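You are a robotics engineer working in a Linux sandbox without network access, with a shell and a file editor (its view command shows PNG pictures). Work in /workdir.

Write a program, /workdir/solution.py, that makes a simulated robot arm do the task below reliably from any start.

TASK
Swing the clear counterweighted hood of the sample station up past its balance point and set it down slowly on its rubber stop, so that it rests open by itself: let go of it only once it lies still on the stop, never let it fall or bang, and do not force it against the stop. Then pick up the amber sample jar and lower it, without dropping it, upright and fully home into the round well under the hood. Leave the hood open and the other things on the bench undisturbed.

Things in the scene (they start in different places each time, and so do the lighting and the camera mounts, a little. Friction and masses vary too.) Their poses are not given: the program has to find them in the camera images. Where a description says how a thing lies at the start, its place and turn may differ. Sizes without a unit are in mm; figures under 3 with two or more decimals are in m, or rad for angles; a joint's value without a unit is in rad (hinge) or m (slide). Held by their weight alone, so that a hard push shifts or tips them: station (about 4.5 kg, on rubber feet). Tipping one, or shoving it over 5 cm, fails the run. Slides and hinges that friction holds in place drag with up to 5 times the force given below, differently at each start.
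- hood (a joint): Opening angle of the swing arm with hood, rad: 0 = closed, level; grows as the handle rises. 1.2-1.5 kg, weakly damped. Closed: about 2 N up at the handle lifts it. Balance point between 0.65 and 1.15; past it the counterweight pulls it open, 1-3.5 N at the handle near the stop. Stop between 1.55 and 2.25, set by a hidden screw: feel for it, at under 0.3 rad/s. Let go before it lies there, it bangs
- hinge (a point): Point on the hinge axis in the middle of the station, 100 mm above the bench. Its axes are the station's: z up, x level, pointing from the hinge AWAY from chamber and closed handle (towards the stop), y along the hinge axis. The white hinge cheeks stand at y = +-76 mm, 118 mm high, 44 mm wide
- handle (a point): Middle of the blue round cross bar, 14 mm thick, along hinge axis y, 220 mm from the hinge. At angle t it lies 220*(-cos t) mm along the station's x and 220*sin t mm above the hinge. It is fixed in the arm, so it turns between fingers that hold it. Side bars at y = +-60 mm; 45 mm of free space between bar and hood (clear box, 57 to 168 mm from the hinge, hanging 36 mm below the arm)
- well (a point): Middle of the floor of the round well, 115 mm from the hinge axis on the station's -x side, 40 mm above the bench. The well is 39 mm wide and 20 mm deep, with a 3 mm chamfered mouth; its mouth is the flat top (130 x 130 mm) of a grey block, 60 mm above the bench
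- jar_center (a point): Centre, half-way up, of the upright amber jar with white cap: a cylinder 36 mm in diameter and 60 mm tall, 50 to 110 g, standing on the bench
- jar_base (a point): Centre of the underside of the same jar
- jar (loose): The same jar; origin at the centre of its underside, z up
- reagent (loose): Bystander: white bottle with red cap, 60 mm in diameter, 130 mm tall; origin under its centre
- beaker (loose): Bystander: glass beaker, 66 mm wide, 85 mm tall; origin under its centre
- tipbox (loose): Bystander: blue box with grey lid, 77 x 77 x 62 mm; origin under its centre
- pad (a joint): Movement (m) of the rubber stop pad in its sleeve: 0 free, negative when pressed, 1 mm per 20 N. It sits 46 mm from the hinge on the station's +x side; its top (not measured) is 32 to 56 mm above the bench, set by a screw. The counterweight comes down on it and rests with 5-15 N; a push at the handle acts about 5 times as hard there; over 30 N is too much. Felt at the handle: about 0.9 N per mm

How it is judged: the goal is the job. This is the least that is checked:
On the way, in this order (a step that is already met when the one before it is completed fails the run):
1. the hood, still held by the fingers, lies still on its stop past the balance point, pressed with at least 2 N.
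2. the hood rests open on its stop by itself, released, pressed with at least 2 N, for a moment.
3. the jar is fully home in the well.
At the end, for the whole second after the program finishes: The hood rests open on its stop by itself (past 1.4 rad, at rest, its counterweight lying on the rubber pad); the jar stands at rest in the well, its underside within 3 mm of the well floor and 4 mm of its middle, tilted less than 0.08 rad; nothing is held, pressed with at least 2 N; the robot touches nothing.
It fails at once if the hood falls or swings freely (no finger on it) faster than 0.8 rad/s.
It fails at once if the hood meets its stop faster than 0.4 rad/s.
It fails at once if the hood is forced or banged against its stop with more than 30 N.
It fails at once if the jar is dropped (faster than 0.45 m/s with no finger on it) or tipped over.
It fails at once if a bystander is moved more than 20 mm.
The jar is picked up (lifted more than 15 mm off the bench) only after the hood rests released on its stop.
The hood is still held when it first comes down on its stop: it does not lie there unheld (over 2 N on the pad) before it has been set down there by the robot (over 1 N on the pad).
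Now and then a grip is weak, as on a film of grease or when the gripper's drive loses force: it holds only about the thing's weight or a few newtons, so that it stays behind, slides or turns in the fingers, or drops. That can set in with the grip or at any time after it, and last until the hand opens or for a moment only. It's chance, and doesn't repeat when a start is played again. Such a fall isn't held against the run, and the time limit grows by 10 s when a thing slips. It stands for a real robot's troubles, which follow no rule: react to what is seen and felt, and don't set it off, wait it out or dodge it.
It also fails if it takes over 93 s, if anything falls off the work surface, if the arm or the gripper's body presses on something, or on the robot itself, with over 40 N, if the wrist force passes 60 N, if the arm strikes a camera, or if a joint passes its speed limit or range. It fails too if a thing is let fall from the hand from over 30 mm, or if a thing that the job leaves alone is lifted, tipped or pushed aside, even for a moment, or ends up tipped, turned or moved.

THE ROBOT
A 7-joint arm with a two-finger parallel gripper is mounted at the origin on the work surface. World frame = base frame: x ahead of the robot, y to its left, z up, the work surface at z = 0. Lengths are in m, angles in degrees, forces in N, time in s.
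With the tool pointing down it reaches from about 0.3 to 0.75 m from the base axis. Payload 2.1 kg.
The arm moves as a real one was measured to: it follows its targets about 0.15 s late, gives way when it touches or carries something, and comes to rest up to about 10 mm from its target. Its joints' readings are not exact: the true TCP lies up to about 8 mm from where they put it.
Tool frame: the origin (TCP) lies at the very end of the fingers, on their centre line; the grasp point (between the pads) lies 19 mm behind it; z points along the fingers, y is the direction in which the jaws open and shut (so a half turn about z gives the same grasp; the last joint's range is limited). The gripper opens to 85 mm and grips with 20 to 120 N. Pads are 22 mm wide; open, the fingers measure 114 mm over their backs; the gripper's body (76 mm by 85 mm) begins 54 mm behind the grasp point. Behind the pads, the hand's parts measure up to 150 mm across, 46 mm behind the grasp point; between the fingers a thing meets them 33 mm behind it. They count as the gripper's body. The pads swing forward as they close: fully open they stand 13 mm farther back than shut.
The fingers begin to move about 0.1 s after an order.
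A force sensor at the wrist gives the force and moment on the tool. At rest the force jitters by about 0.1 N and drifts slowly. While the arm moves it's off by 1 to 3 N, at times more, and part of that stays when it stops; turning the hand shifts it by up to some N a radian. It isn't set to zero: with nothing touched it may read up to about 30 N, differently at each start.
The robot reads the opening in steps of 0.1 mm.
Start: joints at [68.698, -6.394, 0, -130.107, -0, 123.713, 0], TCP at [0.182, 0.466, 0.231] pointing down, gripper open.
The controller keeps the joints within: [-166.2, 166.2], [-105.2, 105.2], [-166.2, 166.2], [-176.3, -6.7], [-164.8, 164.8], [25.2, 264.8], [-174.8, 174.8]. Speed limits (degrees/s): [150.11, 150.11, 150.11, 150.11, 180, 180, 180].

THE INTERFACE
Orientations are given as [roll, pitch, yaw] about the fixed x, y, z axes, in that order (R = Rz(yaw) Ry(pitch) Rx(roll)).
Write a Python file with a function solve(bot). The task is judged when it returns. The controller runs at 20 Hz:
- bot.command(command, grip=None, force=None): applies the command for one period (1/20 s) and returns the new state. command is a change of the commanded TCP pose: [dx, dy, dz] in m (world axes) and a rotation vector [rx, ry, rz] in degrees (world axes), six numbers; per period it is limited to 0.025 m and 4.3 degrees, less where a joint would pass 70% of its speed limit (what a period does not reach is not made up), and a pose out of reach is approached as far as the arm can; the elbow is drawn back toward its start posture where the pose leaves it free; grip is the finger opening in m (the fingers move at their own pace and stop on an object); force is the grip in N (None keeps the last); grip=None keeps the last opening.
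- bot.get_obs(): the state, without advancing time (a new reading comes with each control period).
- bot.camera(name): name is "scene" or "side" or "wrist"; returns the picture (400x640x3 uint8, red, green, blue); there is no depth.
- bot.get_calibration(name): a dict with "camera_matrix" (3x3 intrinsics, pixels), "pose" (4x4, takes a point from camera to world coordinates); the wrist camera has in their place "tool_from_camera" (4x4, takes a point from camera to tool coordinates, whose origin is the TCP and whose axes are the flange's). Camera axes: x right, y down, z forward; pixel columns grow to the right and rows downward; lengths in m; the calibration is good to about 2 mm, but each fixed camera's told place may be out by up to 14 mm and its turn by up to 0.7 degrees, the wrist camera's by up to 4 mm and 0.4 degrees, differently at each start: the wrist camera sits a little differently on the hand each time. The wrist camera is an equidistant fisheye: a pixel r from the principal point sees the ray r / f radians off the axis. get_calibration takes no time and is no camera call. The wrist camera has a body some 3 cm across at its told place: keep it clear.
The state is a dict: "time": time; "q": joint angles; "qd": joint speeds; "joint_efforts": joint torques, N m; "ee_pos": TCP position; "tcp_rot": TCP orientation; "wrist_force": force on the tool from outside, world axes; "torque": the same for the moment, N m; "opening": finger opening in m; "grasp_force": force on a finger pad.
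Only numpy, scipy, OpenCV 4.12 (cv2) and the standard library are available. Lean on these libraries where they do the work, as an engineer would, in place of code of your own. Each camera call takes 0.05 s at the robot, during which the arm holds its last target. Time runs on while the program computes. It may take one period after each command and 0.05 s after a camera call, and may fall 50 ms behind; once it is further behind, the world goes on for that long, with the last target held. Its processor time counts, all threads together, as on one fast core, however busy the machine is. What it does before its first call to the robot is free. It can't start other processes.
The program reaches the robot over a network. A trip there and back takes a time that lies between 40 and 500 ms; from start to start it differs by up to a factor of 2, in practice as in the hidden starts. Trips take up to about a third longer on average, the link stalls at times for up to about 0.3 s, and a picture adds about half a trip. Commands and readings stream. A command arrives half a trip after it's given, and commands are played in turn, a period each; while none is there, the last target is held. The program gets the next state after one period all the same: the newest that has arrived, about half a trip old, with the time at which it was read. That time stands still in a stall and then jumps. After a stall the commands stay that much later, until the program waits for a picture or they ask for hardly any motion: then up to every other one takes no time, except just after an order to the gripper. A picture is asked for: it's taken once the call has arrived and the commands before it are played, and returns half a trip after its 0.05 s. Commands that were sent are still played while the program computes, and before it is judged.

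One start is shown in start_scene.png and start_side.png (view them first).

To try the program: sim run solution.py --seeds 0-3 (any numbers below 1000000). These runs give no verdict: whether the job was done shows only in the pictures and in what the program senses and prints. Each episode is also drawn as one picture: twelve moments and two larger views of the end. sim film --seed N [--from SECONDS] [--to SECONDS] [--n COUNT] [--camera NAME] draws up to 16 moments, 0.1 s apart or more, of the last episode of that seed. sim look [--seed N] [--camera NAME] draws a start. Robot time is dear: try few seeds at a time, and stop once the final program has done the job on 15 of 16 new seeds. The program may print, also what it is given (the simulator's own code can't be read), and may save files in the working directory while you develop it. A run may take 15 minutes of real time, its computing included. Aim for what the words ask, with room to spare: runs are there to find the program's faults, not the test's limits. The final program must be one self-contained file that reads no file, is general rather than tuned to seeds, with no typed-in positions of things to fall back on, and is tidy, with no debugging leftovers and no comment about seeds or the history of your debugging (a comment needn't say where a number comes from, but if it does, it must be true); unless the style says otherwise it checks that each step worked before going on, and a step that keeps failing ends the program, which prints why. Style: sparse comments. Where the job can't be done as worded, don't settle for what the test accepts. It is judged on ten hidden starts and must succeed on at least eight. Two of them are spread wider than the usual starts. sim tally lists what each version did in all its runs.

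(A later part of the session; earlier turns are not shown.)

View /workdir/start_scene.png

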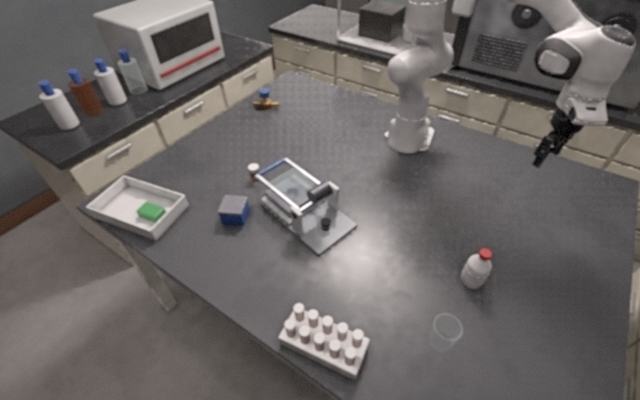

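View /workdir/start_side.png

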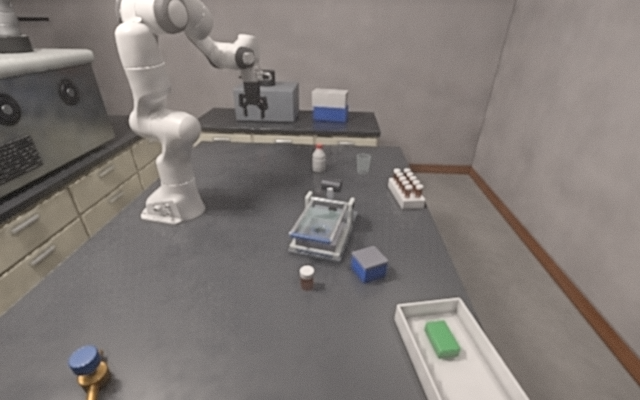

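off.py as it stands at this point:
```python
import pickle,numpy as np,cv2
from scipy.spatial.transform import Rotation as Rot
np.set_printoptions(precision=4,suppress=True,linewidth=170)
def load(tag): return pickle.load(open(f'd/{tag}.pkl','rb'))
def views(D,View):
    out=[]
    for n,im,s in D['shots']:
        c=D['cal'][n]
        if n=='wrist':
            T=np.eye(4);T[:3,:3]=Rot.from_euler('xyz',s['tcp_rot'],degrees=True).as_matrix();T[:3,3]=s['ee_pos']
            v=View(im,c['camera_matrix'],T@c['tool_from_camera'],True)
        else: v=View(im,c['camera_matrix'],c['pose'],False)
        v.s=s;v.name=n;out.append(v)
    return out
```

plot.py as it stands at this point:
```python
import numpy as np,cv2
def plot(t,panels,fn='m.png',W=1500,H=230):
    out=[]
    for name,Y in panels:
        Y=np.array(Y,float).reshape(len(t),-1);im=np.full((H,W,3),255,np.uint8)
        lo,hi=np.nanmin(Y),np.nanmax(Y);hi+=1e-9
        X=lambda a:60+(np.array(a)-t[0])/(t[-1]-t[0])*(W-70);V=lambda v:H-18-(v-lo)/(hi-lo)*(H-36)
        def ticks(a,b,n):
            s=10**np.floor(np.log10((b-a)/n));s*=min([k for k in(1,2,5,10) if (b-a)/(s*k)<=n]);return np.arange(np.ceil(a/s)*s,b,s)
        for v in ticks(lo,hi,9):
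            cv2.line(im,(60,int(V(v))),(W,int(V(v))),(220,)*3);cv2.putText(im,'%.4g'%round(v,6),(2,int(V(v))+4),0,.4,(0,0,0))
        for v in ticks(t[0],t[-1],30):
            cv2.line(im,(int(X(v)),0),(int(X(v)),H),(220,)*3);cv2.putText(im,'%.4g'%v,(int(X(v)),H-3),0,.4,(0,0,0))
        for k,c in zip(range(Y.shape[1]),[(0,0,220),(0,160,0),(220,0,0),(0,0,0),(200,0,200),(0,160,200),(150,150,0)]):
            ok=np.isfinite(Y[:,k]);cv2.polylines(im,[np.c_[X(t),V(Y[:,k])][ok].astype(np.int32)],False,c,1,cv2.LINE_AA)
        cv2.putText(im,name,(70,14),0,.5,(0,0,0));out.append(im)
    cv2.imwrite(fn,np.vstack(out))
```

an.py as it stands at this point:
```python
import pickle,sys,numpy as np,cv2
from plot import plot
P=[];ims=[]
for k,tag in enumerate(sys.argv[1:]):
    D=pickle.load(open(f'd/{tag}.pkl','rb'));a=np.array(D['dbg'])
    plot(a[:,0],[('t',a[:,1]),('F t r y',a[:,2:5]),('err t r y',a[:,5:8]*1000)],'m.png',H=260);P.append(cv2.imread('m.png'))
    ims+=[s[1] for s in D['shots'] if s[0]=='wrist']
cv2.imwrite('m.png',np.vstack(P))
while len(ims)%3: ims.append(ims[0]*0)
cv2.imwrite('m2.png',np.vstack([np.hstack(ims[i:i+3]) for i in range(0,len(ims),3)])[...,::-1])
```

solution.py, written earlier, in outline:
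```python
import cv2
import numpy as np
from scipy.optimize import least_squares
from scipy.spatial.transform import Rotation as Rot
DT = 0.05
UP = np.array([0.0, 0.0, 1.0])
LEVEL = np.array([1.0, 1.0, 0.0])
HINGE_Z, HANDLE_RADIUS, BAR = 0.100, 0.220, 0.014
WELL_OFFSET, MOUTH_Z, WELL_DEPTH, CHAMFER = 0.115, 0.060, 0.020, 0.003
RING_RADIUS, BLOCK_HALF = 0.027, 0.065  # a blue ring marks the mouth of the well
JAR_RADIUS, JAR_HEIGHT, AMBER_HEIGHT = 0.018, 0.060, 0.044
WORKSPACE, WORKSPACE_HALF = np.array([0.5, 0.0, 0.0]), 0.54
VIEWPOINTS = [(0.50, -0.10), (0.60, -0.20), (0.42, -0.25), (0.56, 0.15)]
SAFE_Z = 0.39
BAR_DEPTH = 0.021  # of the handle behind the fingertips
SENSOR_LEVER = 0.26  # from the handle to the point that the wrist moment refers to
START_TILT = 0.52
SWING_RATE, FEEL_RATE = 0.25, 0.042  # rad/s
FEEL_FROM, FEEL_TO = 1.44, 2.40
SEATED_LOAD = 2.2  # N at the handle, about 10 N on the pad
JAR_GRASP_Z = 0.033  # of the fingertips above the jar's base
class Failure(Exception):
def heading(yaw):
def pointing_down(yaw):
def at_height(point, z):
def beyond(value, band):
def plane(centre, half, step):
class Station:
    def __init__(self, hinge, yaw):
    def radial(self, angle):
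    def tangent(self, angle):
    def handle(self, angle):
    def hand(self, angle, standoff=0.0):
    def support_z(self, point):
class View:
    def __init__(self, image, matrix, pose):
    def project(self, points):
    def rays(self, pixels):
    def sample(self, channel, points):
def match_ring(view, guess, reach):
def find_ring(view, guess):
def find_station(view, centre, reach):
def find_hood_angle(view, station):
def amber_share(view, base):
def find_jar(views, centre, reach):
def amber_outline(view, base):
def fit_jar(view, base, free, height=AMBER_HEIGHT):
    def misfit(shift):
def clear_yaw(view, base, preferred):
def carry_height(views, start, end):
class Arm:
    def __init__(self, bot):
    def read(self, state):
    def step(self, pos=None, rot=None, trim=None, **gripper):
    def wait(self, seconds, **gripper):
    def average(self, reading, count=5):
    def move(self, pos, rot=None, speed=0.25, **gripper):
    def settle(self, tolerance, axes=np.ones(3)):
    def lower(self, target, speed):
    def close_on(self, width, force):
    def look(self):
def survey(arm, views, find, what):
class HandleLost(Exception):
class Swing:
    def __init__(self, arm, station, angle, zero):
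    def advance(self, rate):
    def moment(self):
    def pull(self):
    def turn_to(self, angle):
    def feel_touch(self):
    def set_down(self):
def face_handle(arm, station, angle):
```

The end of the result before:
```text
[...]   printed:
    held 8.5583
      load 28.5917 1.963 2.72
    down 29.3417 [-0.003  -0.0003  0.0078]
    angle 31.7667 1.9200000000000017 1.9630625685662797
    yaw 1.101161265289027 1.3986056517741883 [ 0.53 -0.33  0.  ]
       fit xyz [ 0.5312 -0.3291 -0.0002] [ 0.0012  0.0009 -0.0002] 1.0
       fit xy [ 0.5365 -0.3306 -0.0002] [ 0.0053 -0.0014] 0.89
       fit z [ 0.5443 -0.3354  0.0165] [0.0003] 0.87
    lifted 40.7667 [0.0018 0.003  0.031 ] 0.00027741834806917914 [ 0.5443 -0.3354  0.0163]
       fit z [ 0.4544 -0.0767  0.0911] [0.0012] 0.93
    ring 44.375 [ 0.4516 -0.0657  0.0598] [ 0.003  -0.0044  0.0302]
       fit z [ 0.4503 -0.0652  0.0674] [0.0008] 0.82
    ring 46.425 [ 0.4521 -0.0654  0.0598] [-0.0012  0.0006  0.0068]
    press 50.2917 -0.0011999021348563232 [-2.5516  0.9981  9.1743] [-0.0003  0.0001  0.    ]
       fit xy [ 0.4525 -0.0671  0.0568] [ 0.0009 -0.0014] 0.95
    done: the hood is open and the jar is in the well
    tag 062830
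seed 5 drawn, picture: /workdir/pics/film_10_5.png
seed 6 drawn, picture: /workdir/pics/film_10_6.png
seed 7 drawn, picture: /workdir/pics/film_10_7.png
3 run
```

```bash
cd /workdir; cat > an.py <<'E'
import sys
from off import *
from plot import plot
def ins(tags):
    P=[]
    for tag in tags:
        D=load(tag);a=np.array(D['ins']);plot(a[:,0],[(tag+' F',a[:,1:4]),('xy err, height/5',np.c_[a[:,4:6],a[:,6]/5])],H=220);P.append(cv2.imread('m.png'))
    cv2.imwrite('m.png',np.vstack(P))
def swing(tags):
    P=[]
    for tag in tags:
        D=load(tag);a=np.array(D['dbg']);a[:,2:4]-=a[-12,2:4];plot(a[:,0],[(tag+' pull moment strain',a[:,2:6].clip(-10,10)),('angle*10 opening grasp',a[:,[1,6,7]]*[10,1000,1])],H=220);P.append(cv2.imread('m.png'))
    cv2.imwrite('m.png',np.vstack(P))
def shots(tag,idx=None,fn='m2.png'):
    S=load(tag)['shots'];ims=[]
    for i,s in enumerate(S):
        if idx is None or i in idx:
            im=cv2.resize(s[1],(480,300),interpolation=cv2.INTER_AREA);cv2.putText(im,'%d %.1f'%(i,s[2]['time']),(5,20),0,.6,(255,255,0),2);ims.append(im)
    while len(ims)%4: ims.append(ims[0]*0)
    cv2.imwrite(fn,np.vstack([np.hstack(ims[i:i+4]) for i in range(0,len(ims),4)])[...,::-1])
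E
python3 -c "
from an import *
ins(['866939','206562','062830']);shots('206562');shots('866939',range(4,16),'m3.png')"
```

View /workdir/m.png

View /workdir/m2.png

View /workdir/m3.png

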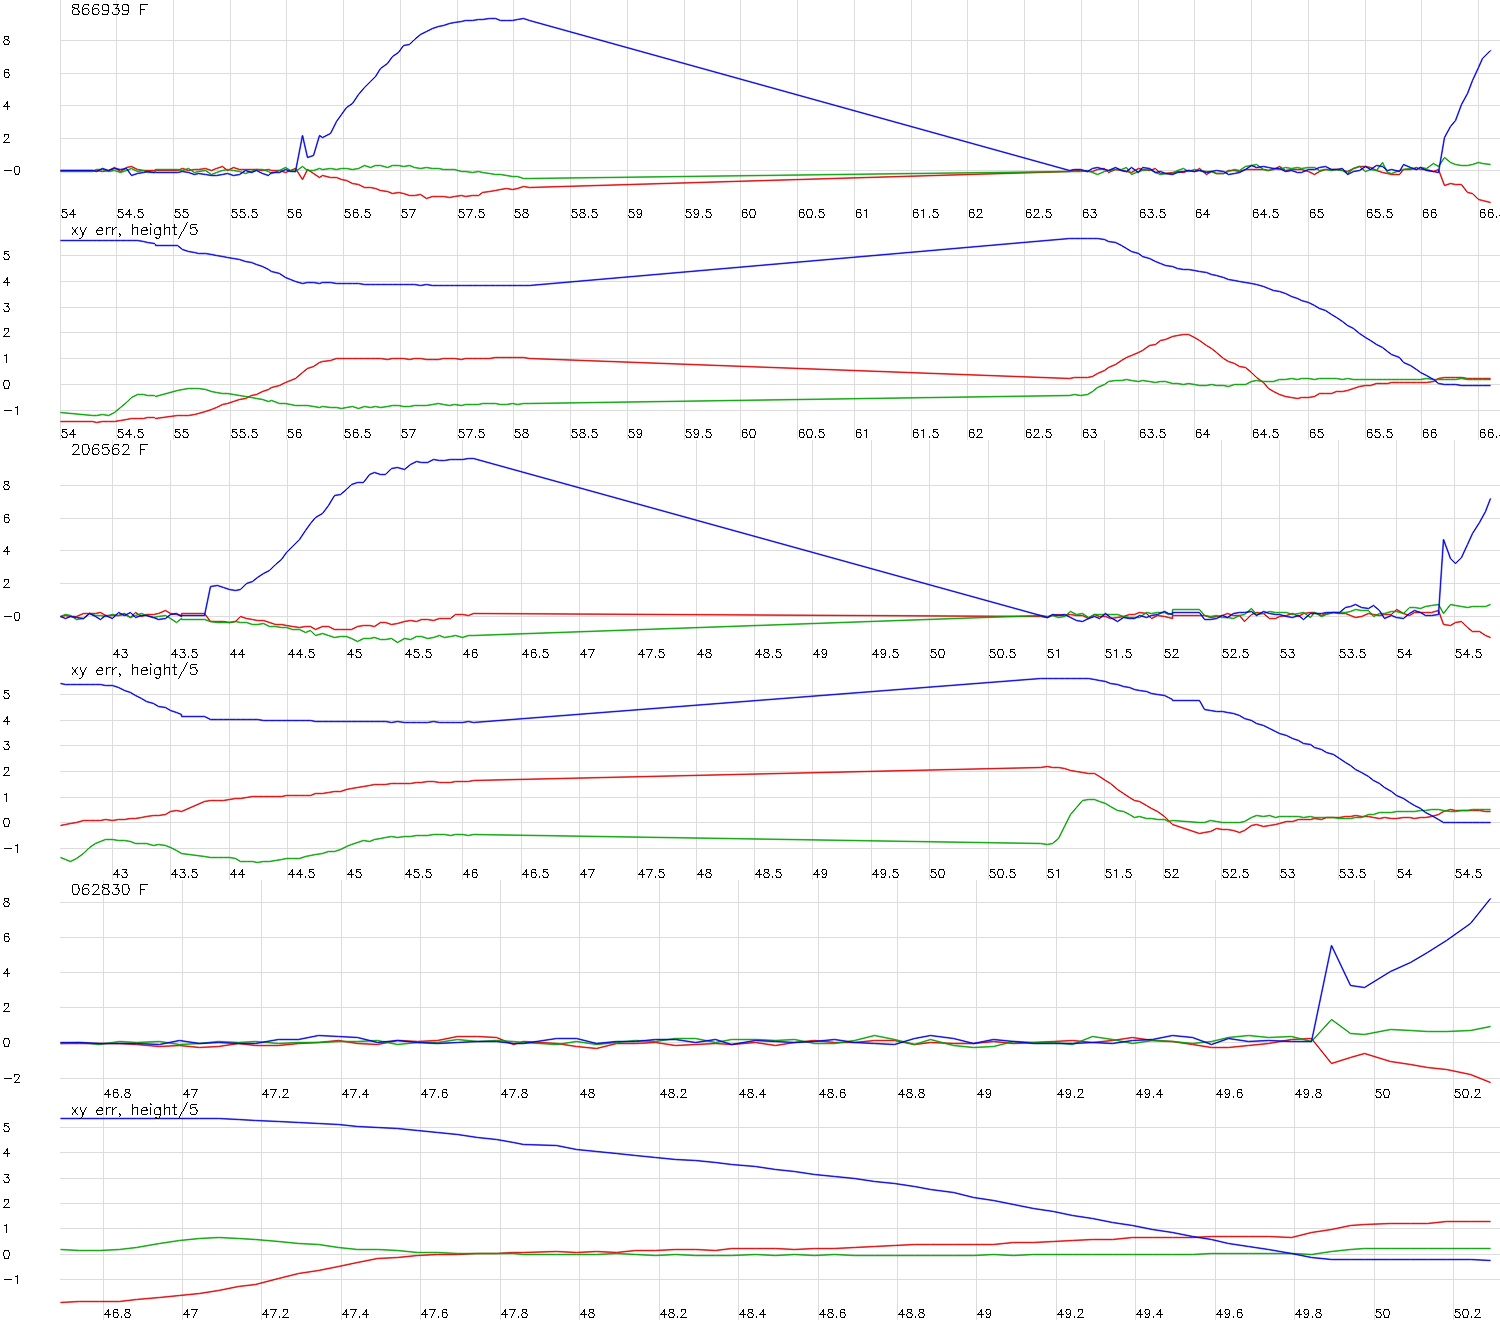

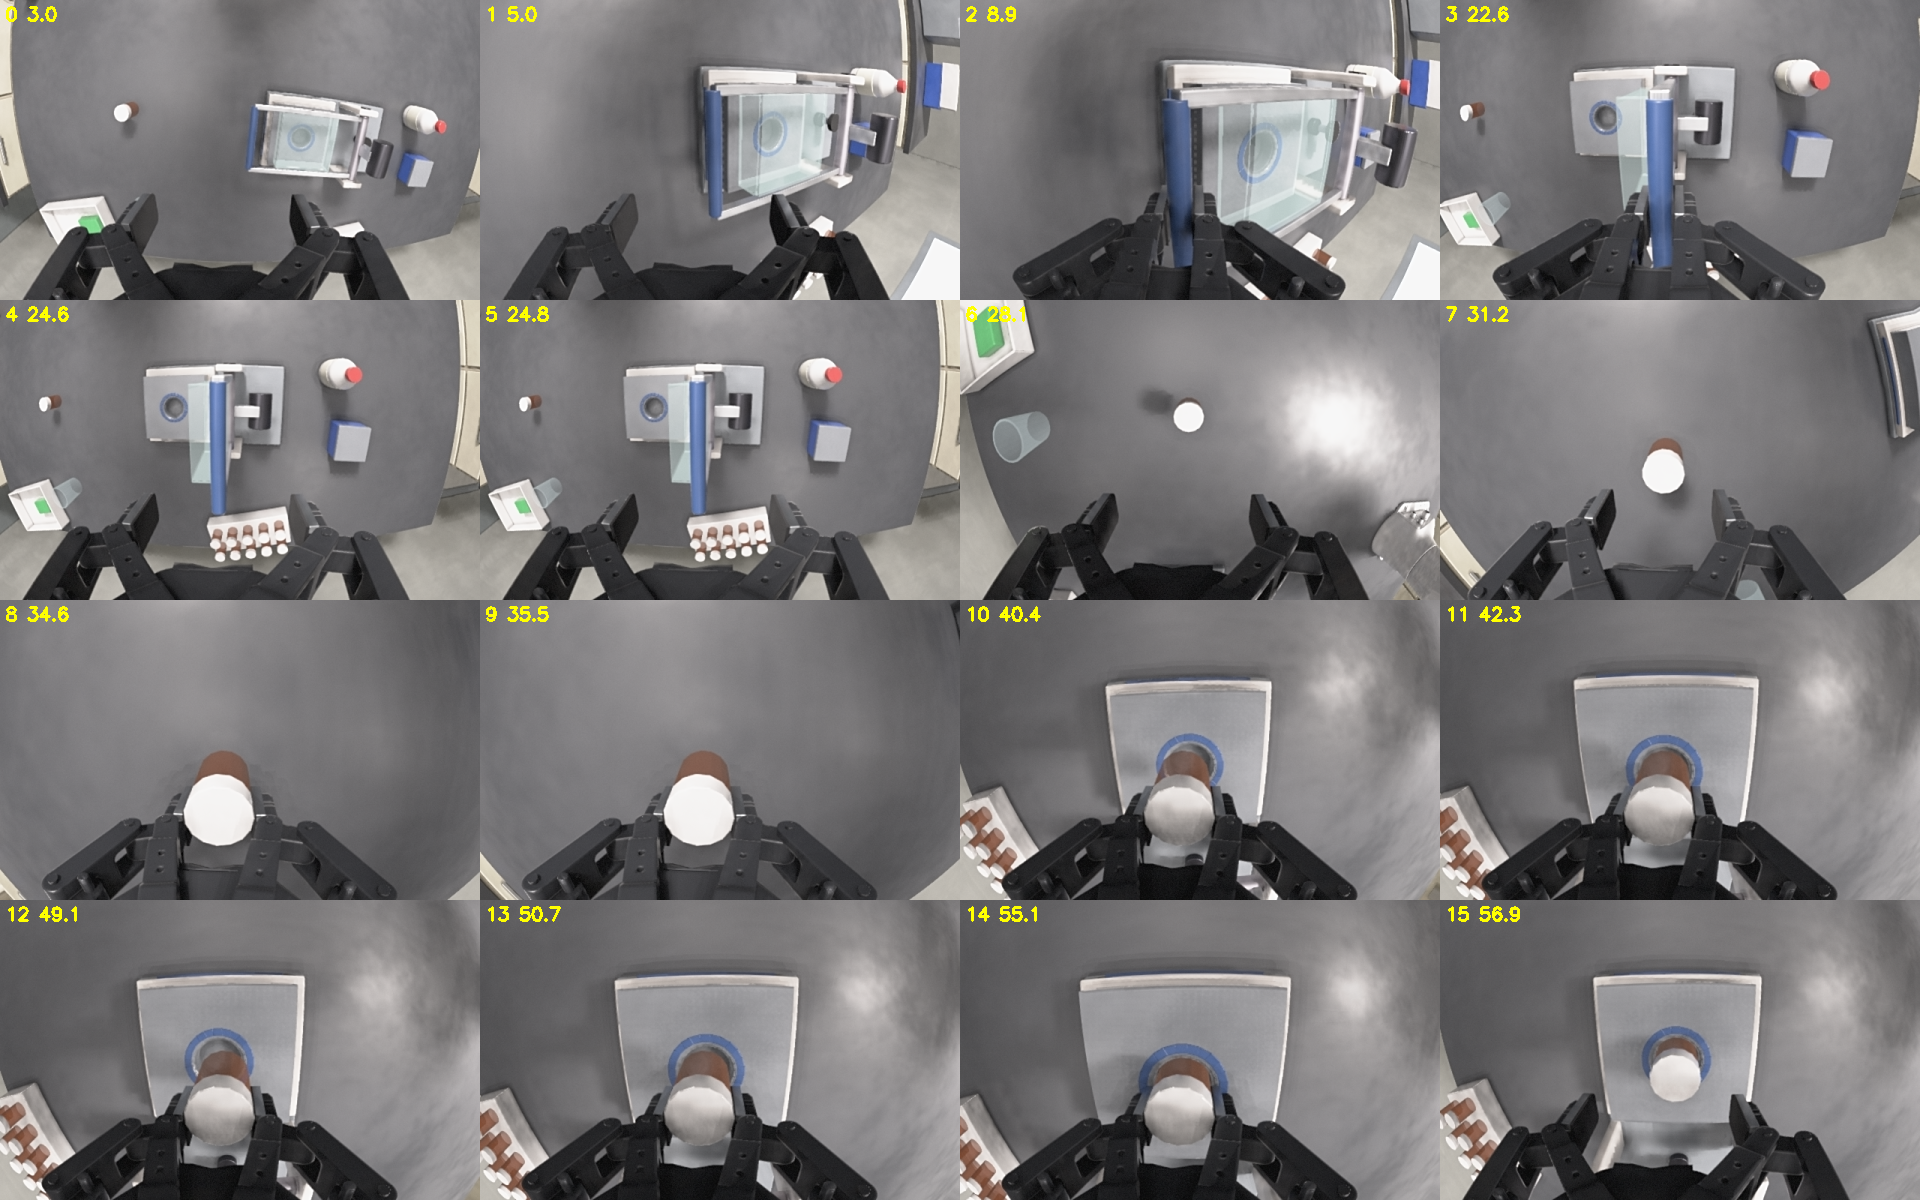

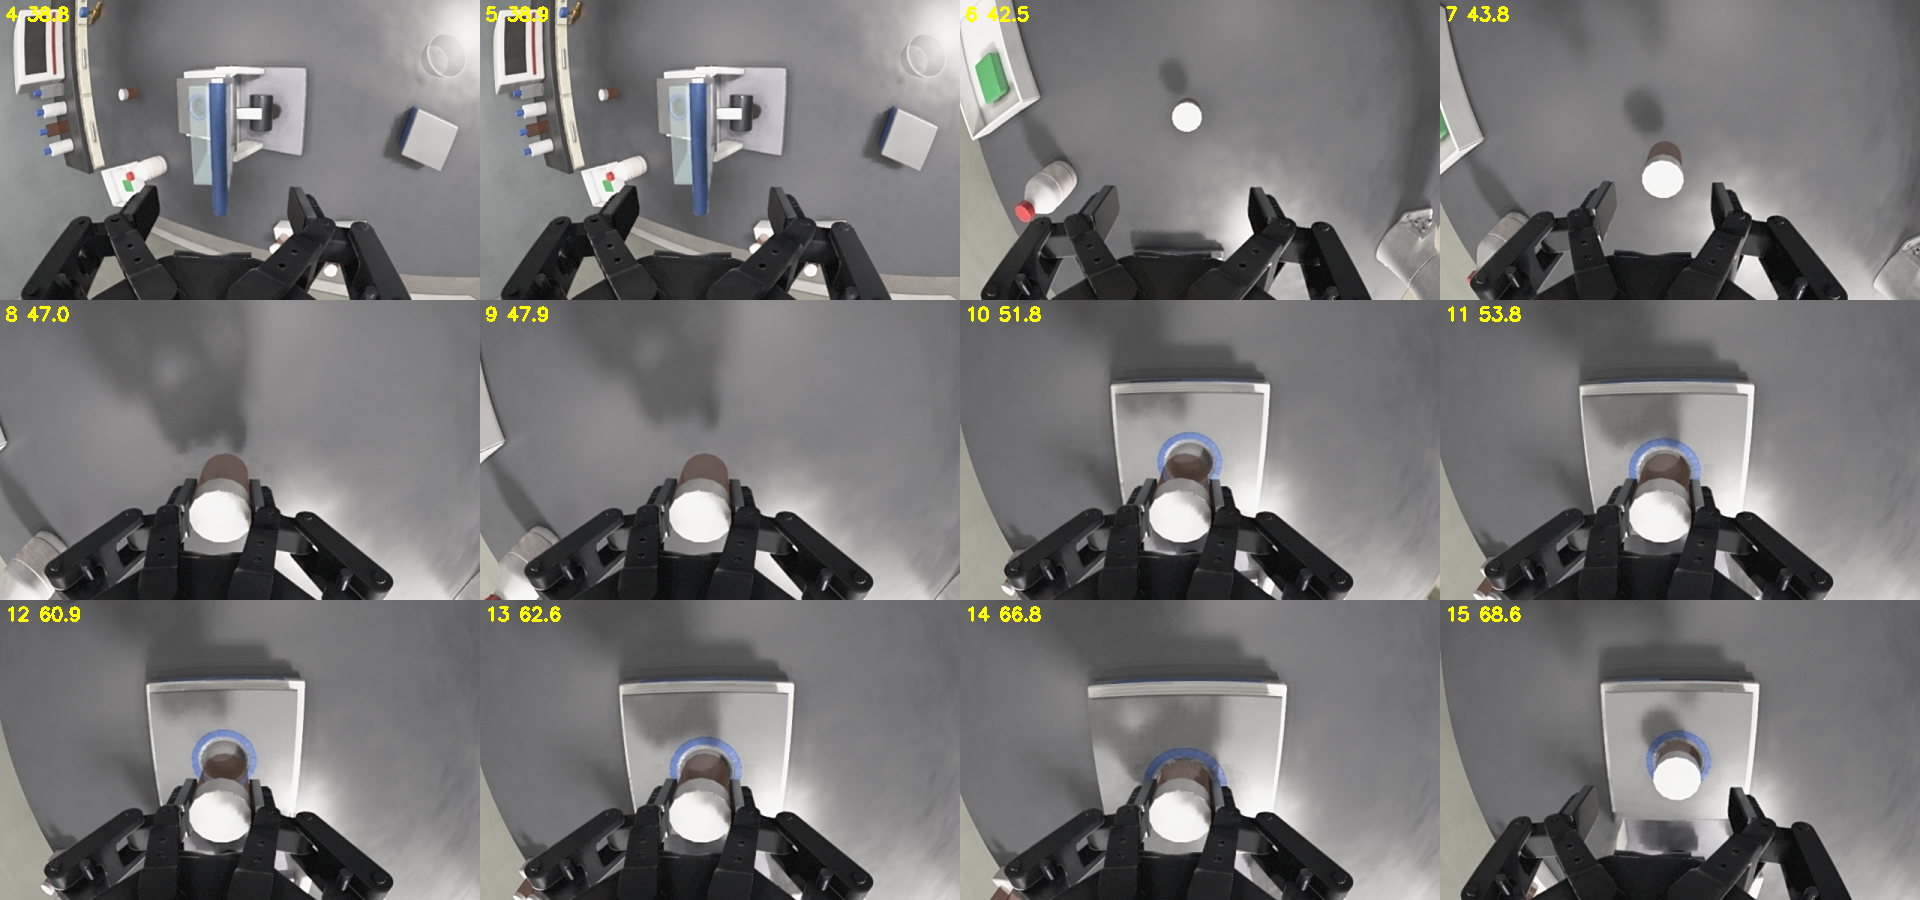

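```bash
cd /workdir; cat > t5.py <<'E'
from an import *
import solution as S
for tag,evs in(('866939',[(55.5,57.2),(65.5,66.6)]),('206562',[(43.5,45.3),(54,54.8)]),('380830',[(46,47.8)]),('526490',[(44.2,46.5)]),('709180',[(50.1,52.5)])):
    D=load(tag);L=D['log'];t=np.array([l[2]['time'] for l in L]);W=np.array([np.r_[l[2]['wrist_force'],l[2]['torque']] for l in L])
    for a,b in evs:
        i,j=np.searchsorted(t,[a,b]);w0=W[i-6:i].mean(0);R=Rot.from_euler('xyz',L[j][2]['tcp_rot'],degrees=True)
        for jj in (j-12,j-6,j):
          w=W[jj-3:jj].mean(0)-w0;F,M=w[:3],w[3:]
          out=[]
          for lev in(.29,.31,.33):
            m=M-np.cross(R.apply([0,0,lev]),F);out.append(1000*np.array([-m[1],m[0]])/F[2])
          print(tag,b,F,np.round(out,1).tolist())
    if tag in('866939','206562'):
        plot(t,[('F',W[:,:3]-W[0,:3])],f'm{tag}.png',H=300)
cv2.imwrite('m.png',np.vstack([cv2.imread('m866939.png'),cv2.imread('m206562.png')]))
S=load('866939')['shots'];S2=load('206562')['shots']
cv2.imwrite('m2.png',np.vstack([np.hstack([cv2.resize(s[i][1][160:290,235:375],None,fx=4,fy=4,interpolation=cv2.INTER_CUBIC) for i in(11,14,15)]) for s in(S,S2)])[...,::-1])
E
python3 t5.py
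```

View /workdir/m.png

View /workdir/m2.png

```text
866939 57.2 [-0.8552  0.1494  4.5027] [[9.2, -3.9], [13.0, -4.4], [16.7, -4.9]]
866939 57.2 [-1.417   0.3026  6.9043] [[8.1, -8.0], [12.2, -8.8], [16.2, -9.5]]
866939 57.2 [-1.6802  0.2022  8.5881] [[6.3, -8.4], [10.1, -8.7], [14.0, -9.0]]
866939 66.6 [-0.0075  0.1021  0.1057] [[-38.5, -66.0], [-37.2, -85.3], [-35.8, -104.7]]
866939 66.6 [-0.972   0.5289  2.5915] [[20.8, 6.4], [28.3, 2.3], [35.7, -1.8]]
866939 66.6 [-1.9658  0.3889  6.8461] [[12.5, 6.7], [18.3, 5.5], [24.0, 4.3]]
206562 45.3 [-0.8344 -1.005   5.6921] [[3.6, -11.1], [6.5, -7.5], [9.3, -3.8]]
206562 45.3 [-0.9514 -1.2649  7.801 ] [[4.3, -21.3], [6.6, -17.9], [8.9, -14.6]]
206562 45.3 [-0.6148 -1.3826  8.7598] [[-2.5, -24.3], [-1.2, -21.0], [0.1, -17.7]]
206562 54.8 [0.0299 0.2985 0.027 ] [[481.8, -2154.6], [459.6, -2375.4], [437.5, -2596.1]]
206562 54.8 [-0.6355  0.298   3.6048] [[-10.8, -38.3], [-7.3, -40.0], [-3.8, -41.7]]
206562 54.8 [-1.3064  0.4261  6.2422] [[-4.4, -25.6], [-0.3, -27.0], [3.9, -28.4]]
380830 47.8 [-0.5061 -0.0392  2.8866] [[11.2, 3.2], [14.6, 3.6], [18.1, 3.9]]
380830 47.8 [-0.9263 -0.2332  5.3846] [[9.7, 12.2], [13.1, 13.1], [16.5, 14.0]]
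380830 47.8 [-1.2733 -0.3315  7.7697] [[5.3, 12.0], [8.5, 12.9], [11.8, 13.8]]
Traceback (most recent call last):
  File "/workdir/t5.py", line 6, in <module>
    i,j=np.searchsorted(t,[a,b]);w0=W[i-6:i].mean(0);R=Rot.from_euler('xyz',L[j][2]['tcp_rot'],degrees=True)
                                                                            ~^^^
IndexError: list index out of range
```

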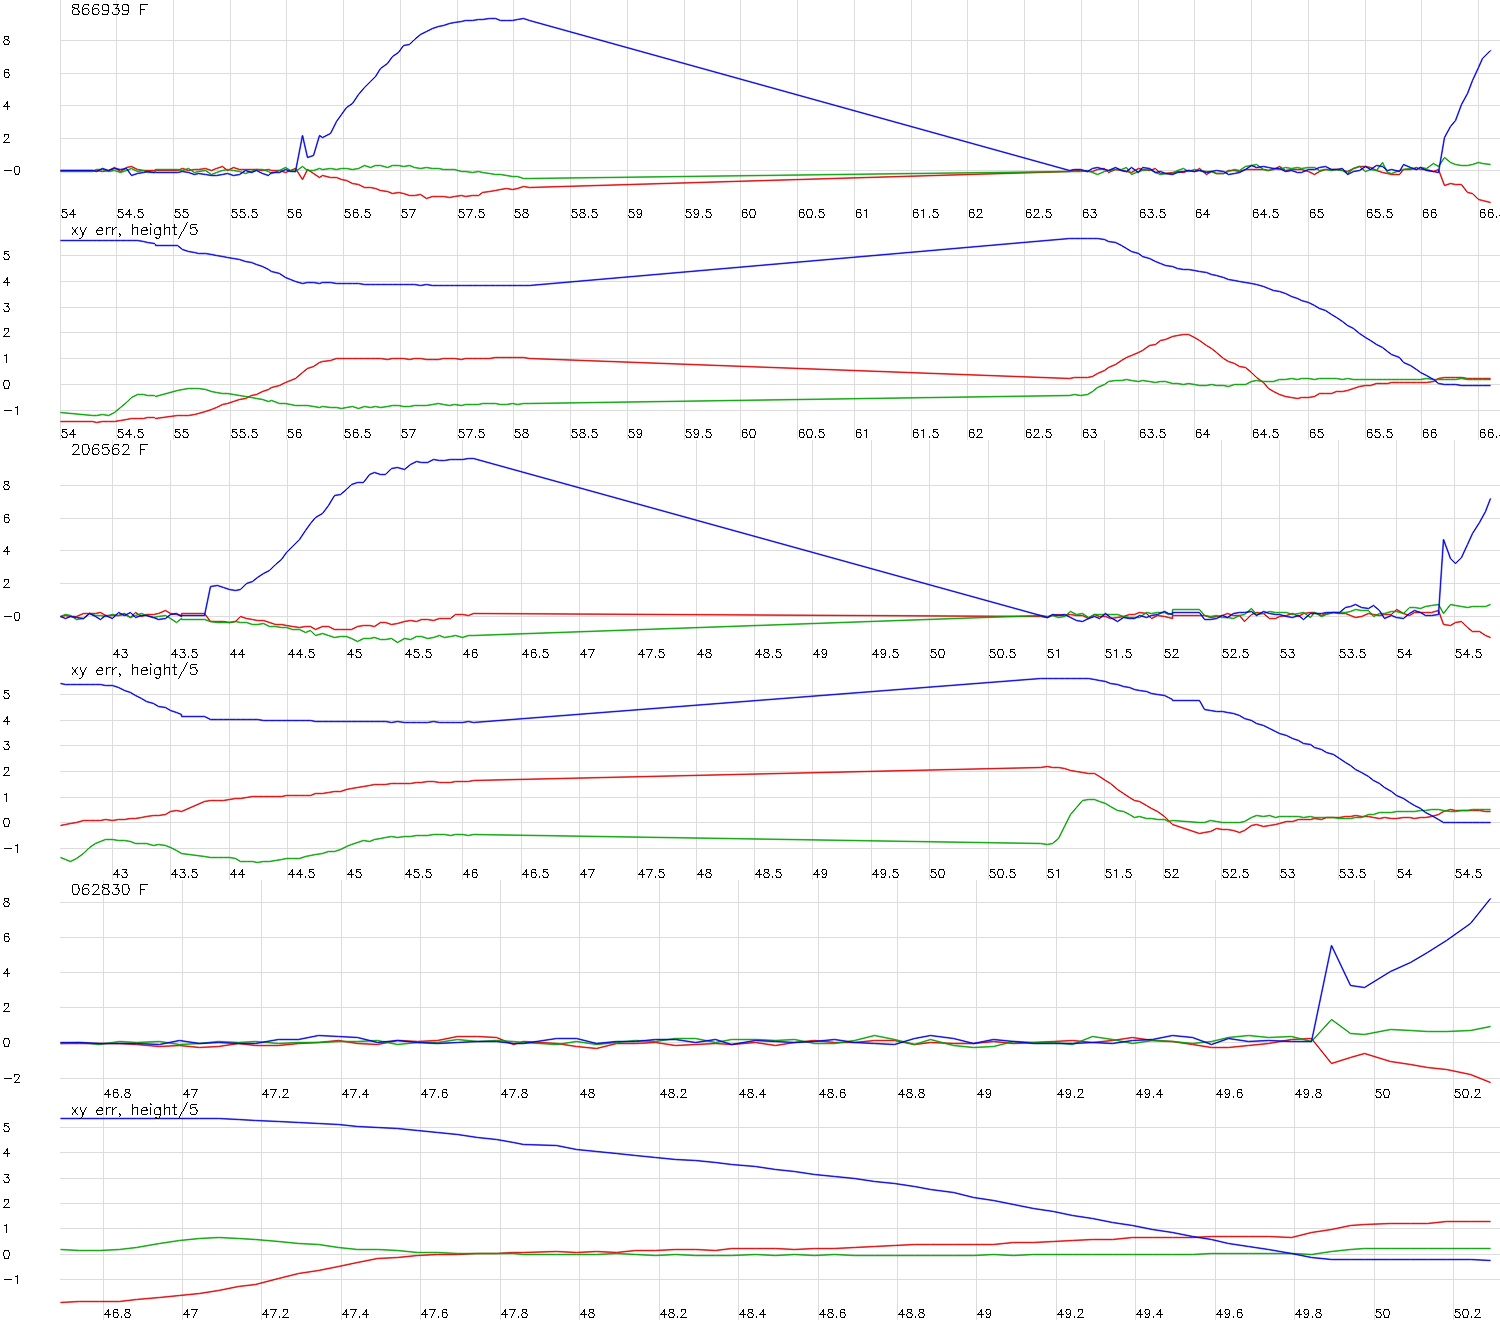

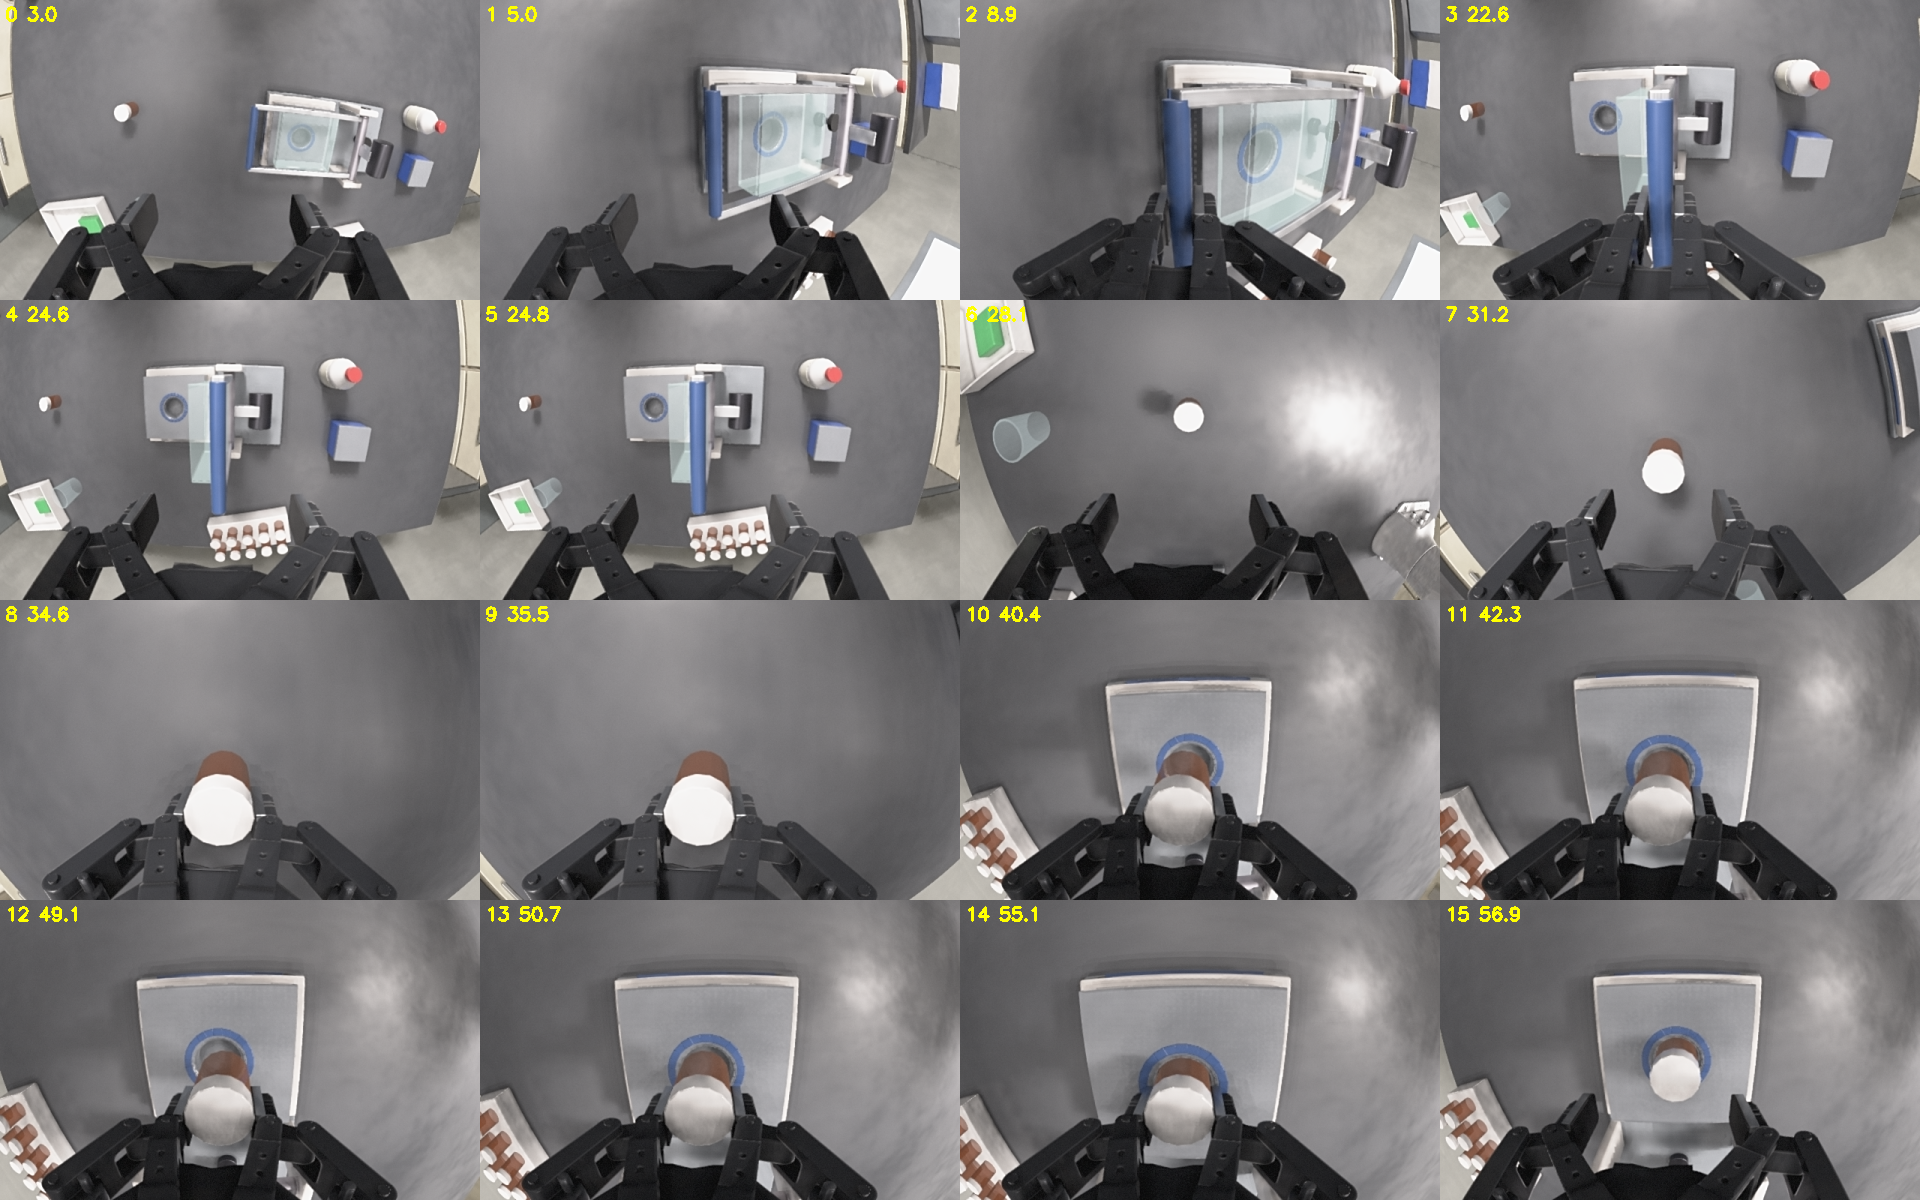

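```bash
cd /workdir; sed -i "s/,('526490',\[(44.2,46.5)\])//" t5.py; python3 t5.py | tail -3
```

View /workdir/m.png

View /workdir/m2.png

```text
709180 52.5 [-0.2364  0.0748  2.5128] [[-21.7, -8.6], [-19.8, -9.2], [-18.0, -9.7]]
709180 52.5 [-0.8001  0.0395  5.3524] [[-16.6, -3.6], [-13.7, -3.7], [-10.7, -3.8]]
709180 52.5 [-1.2739  0.0315  8.3764] [[-17.5, -4.6], [-14.5, -4.6], [-11.5, -4.6]]
```

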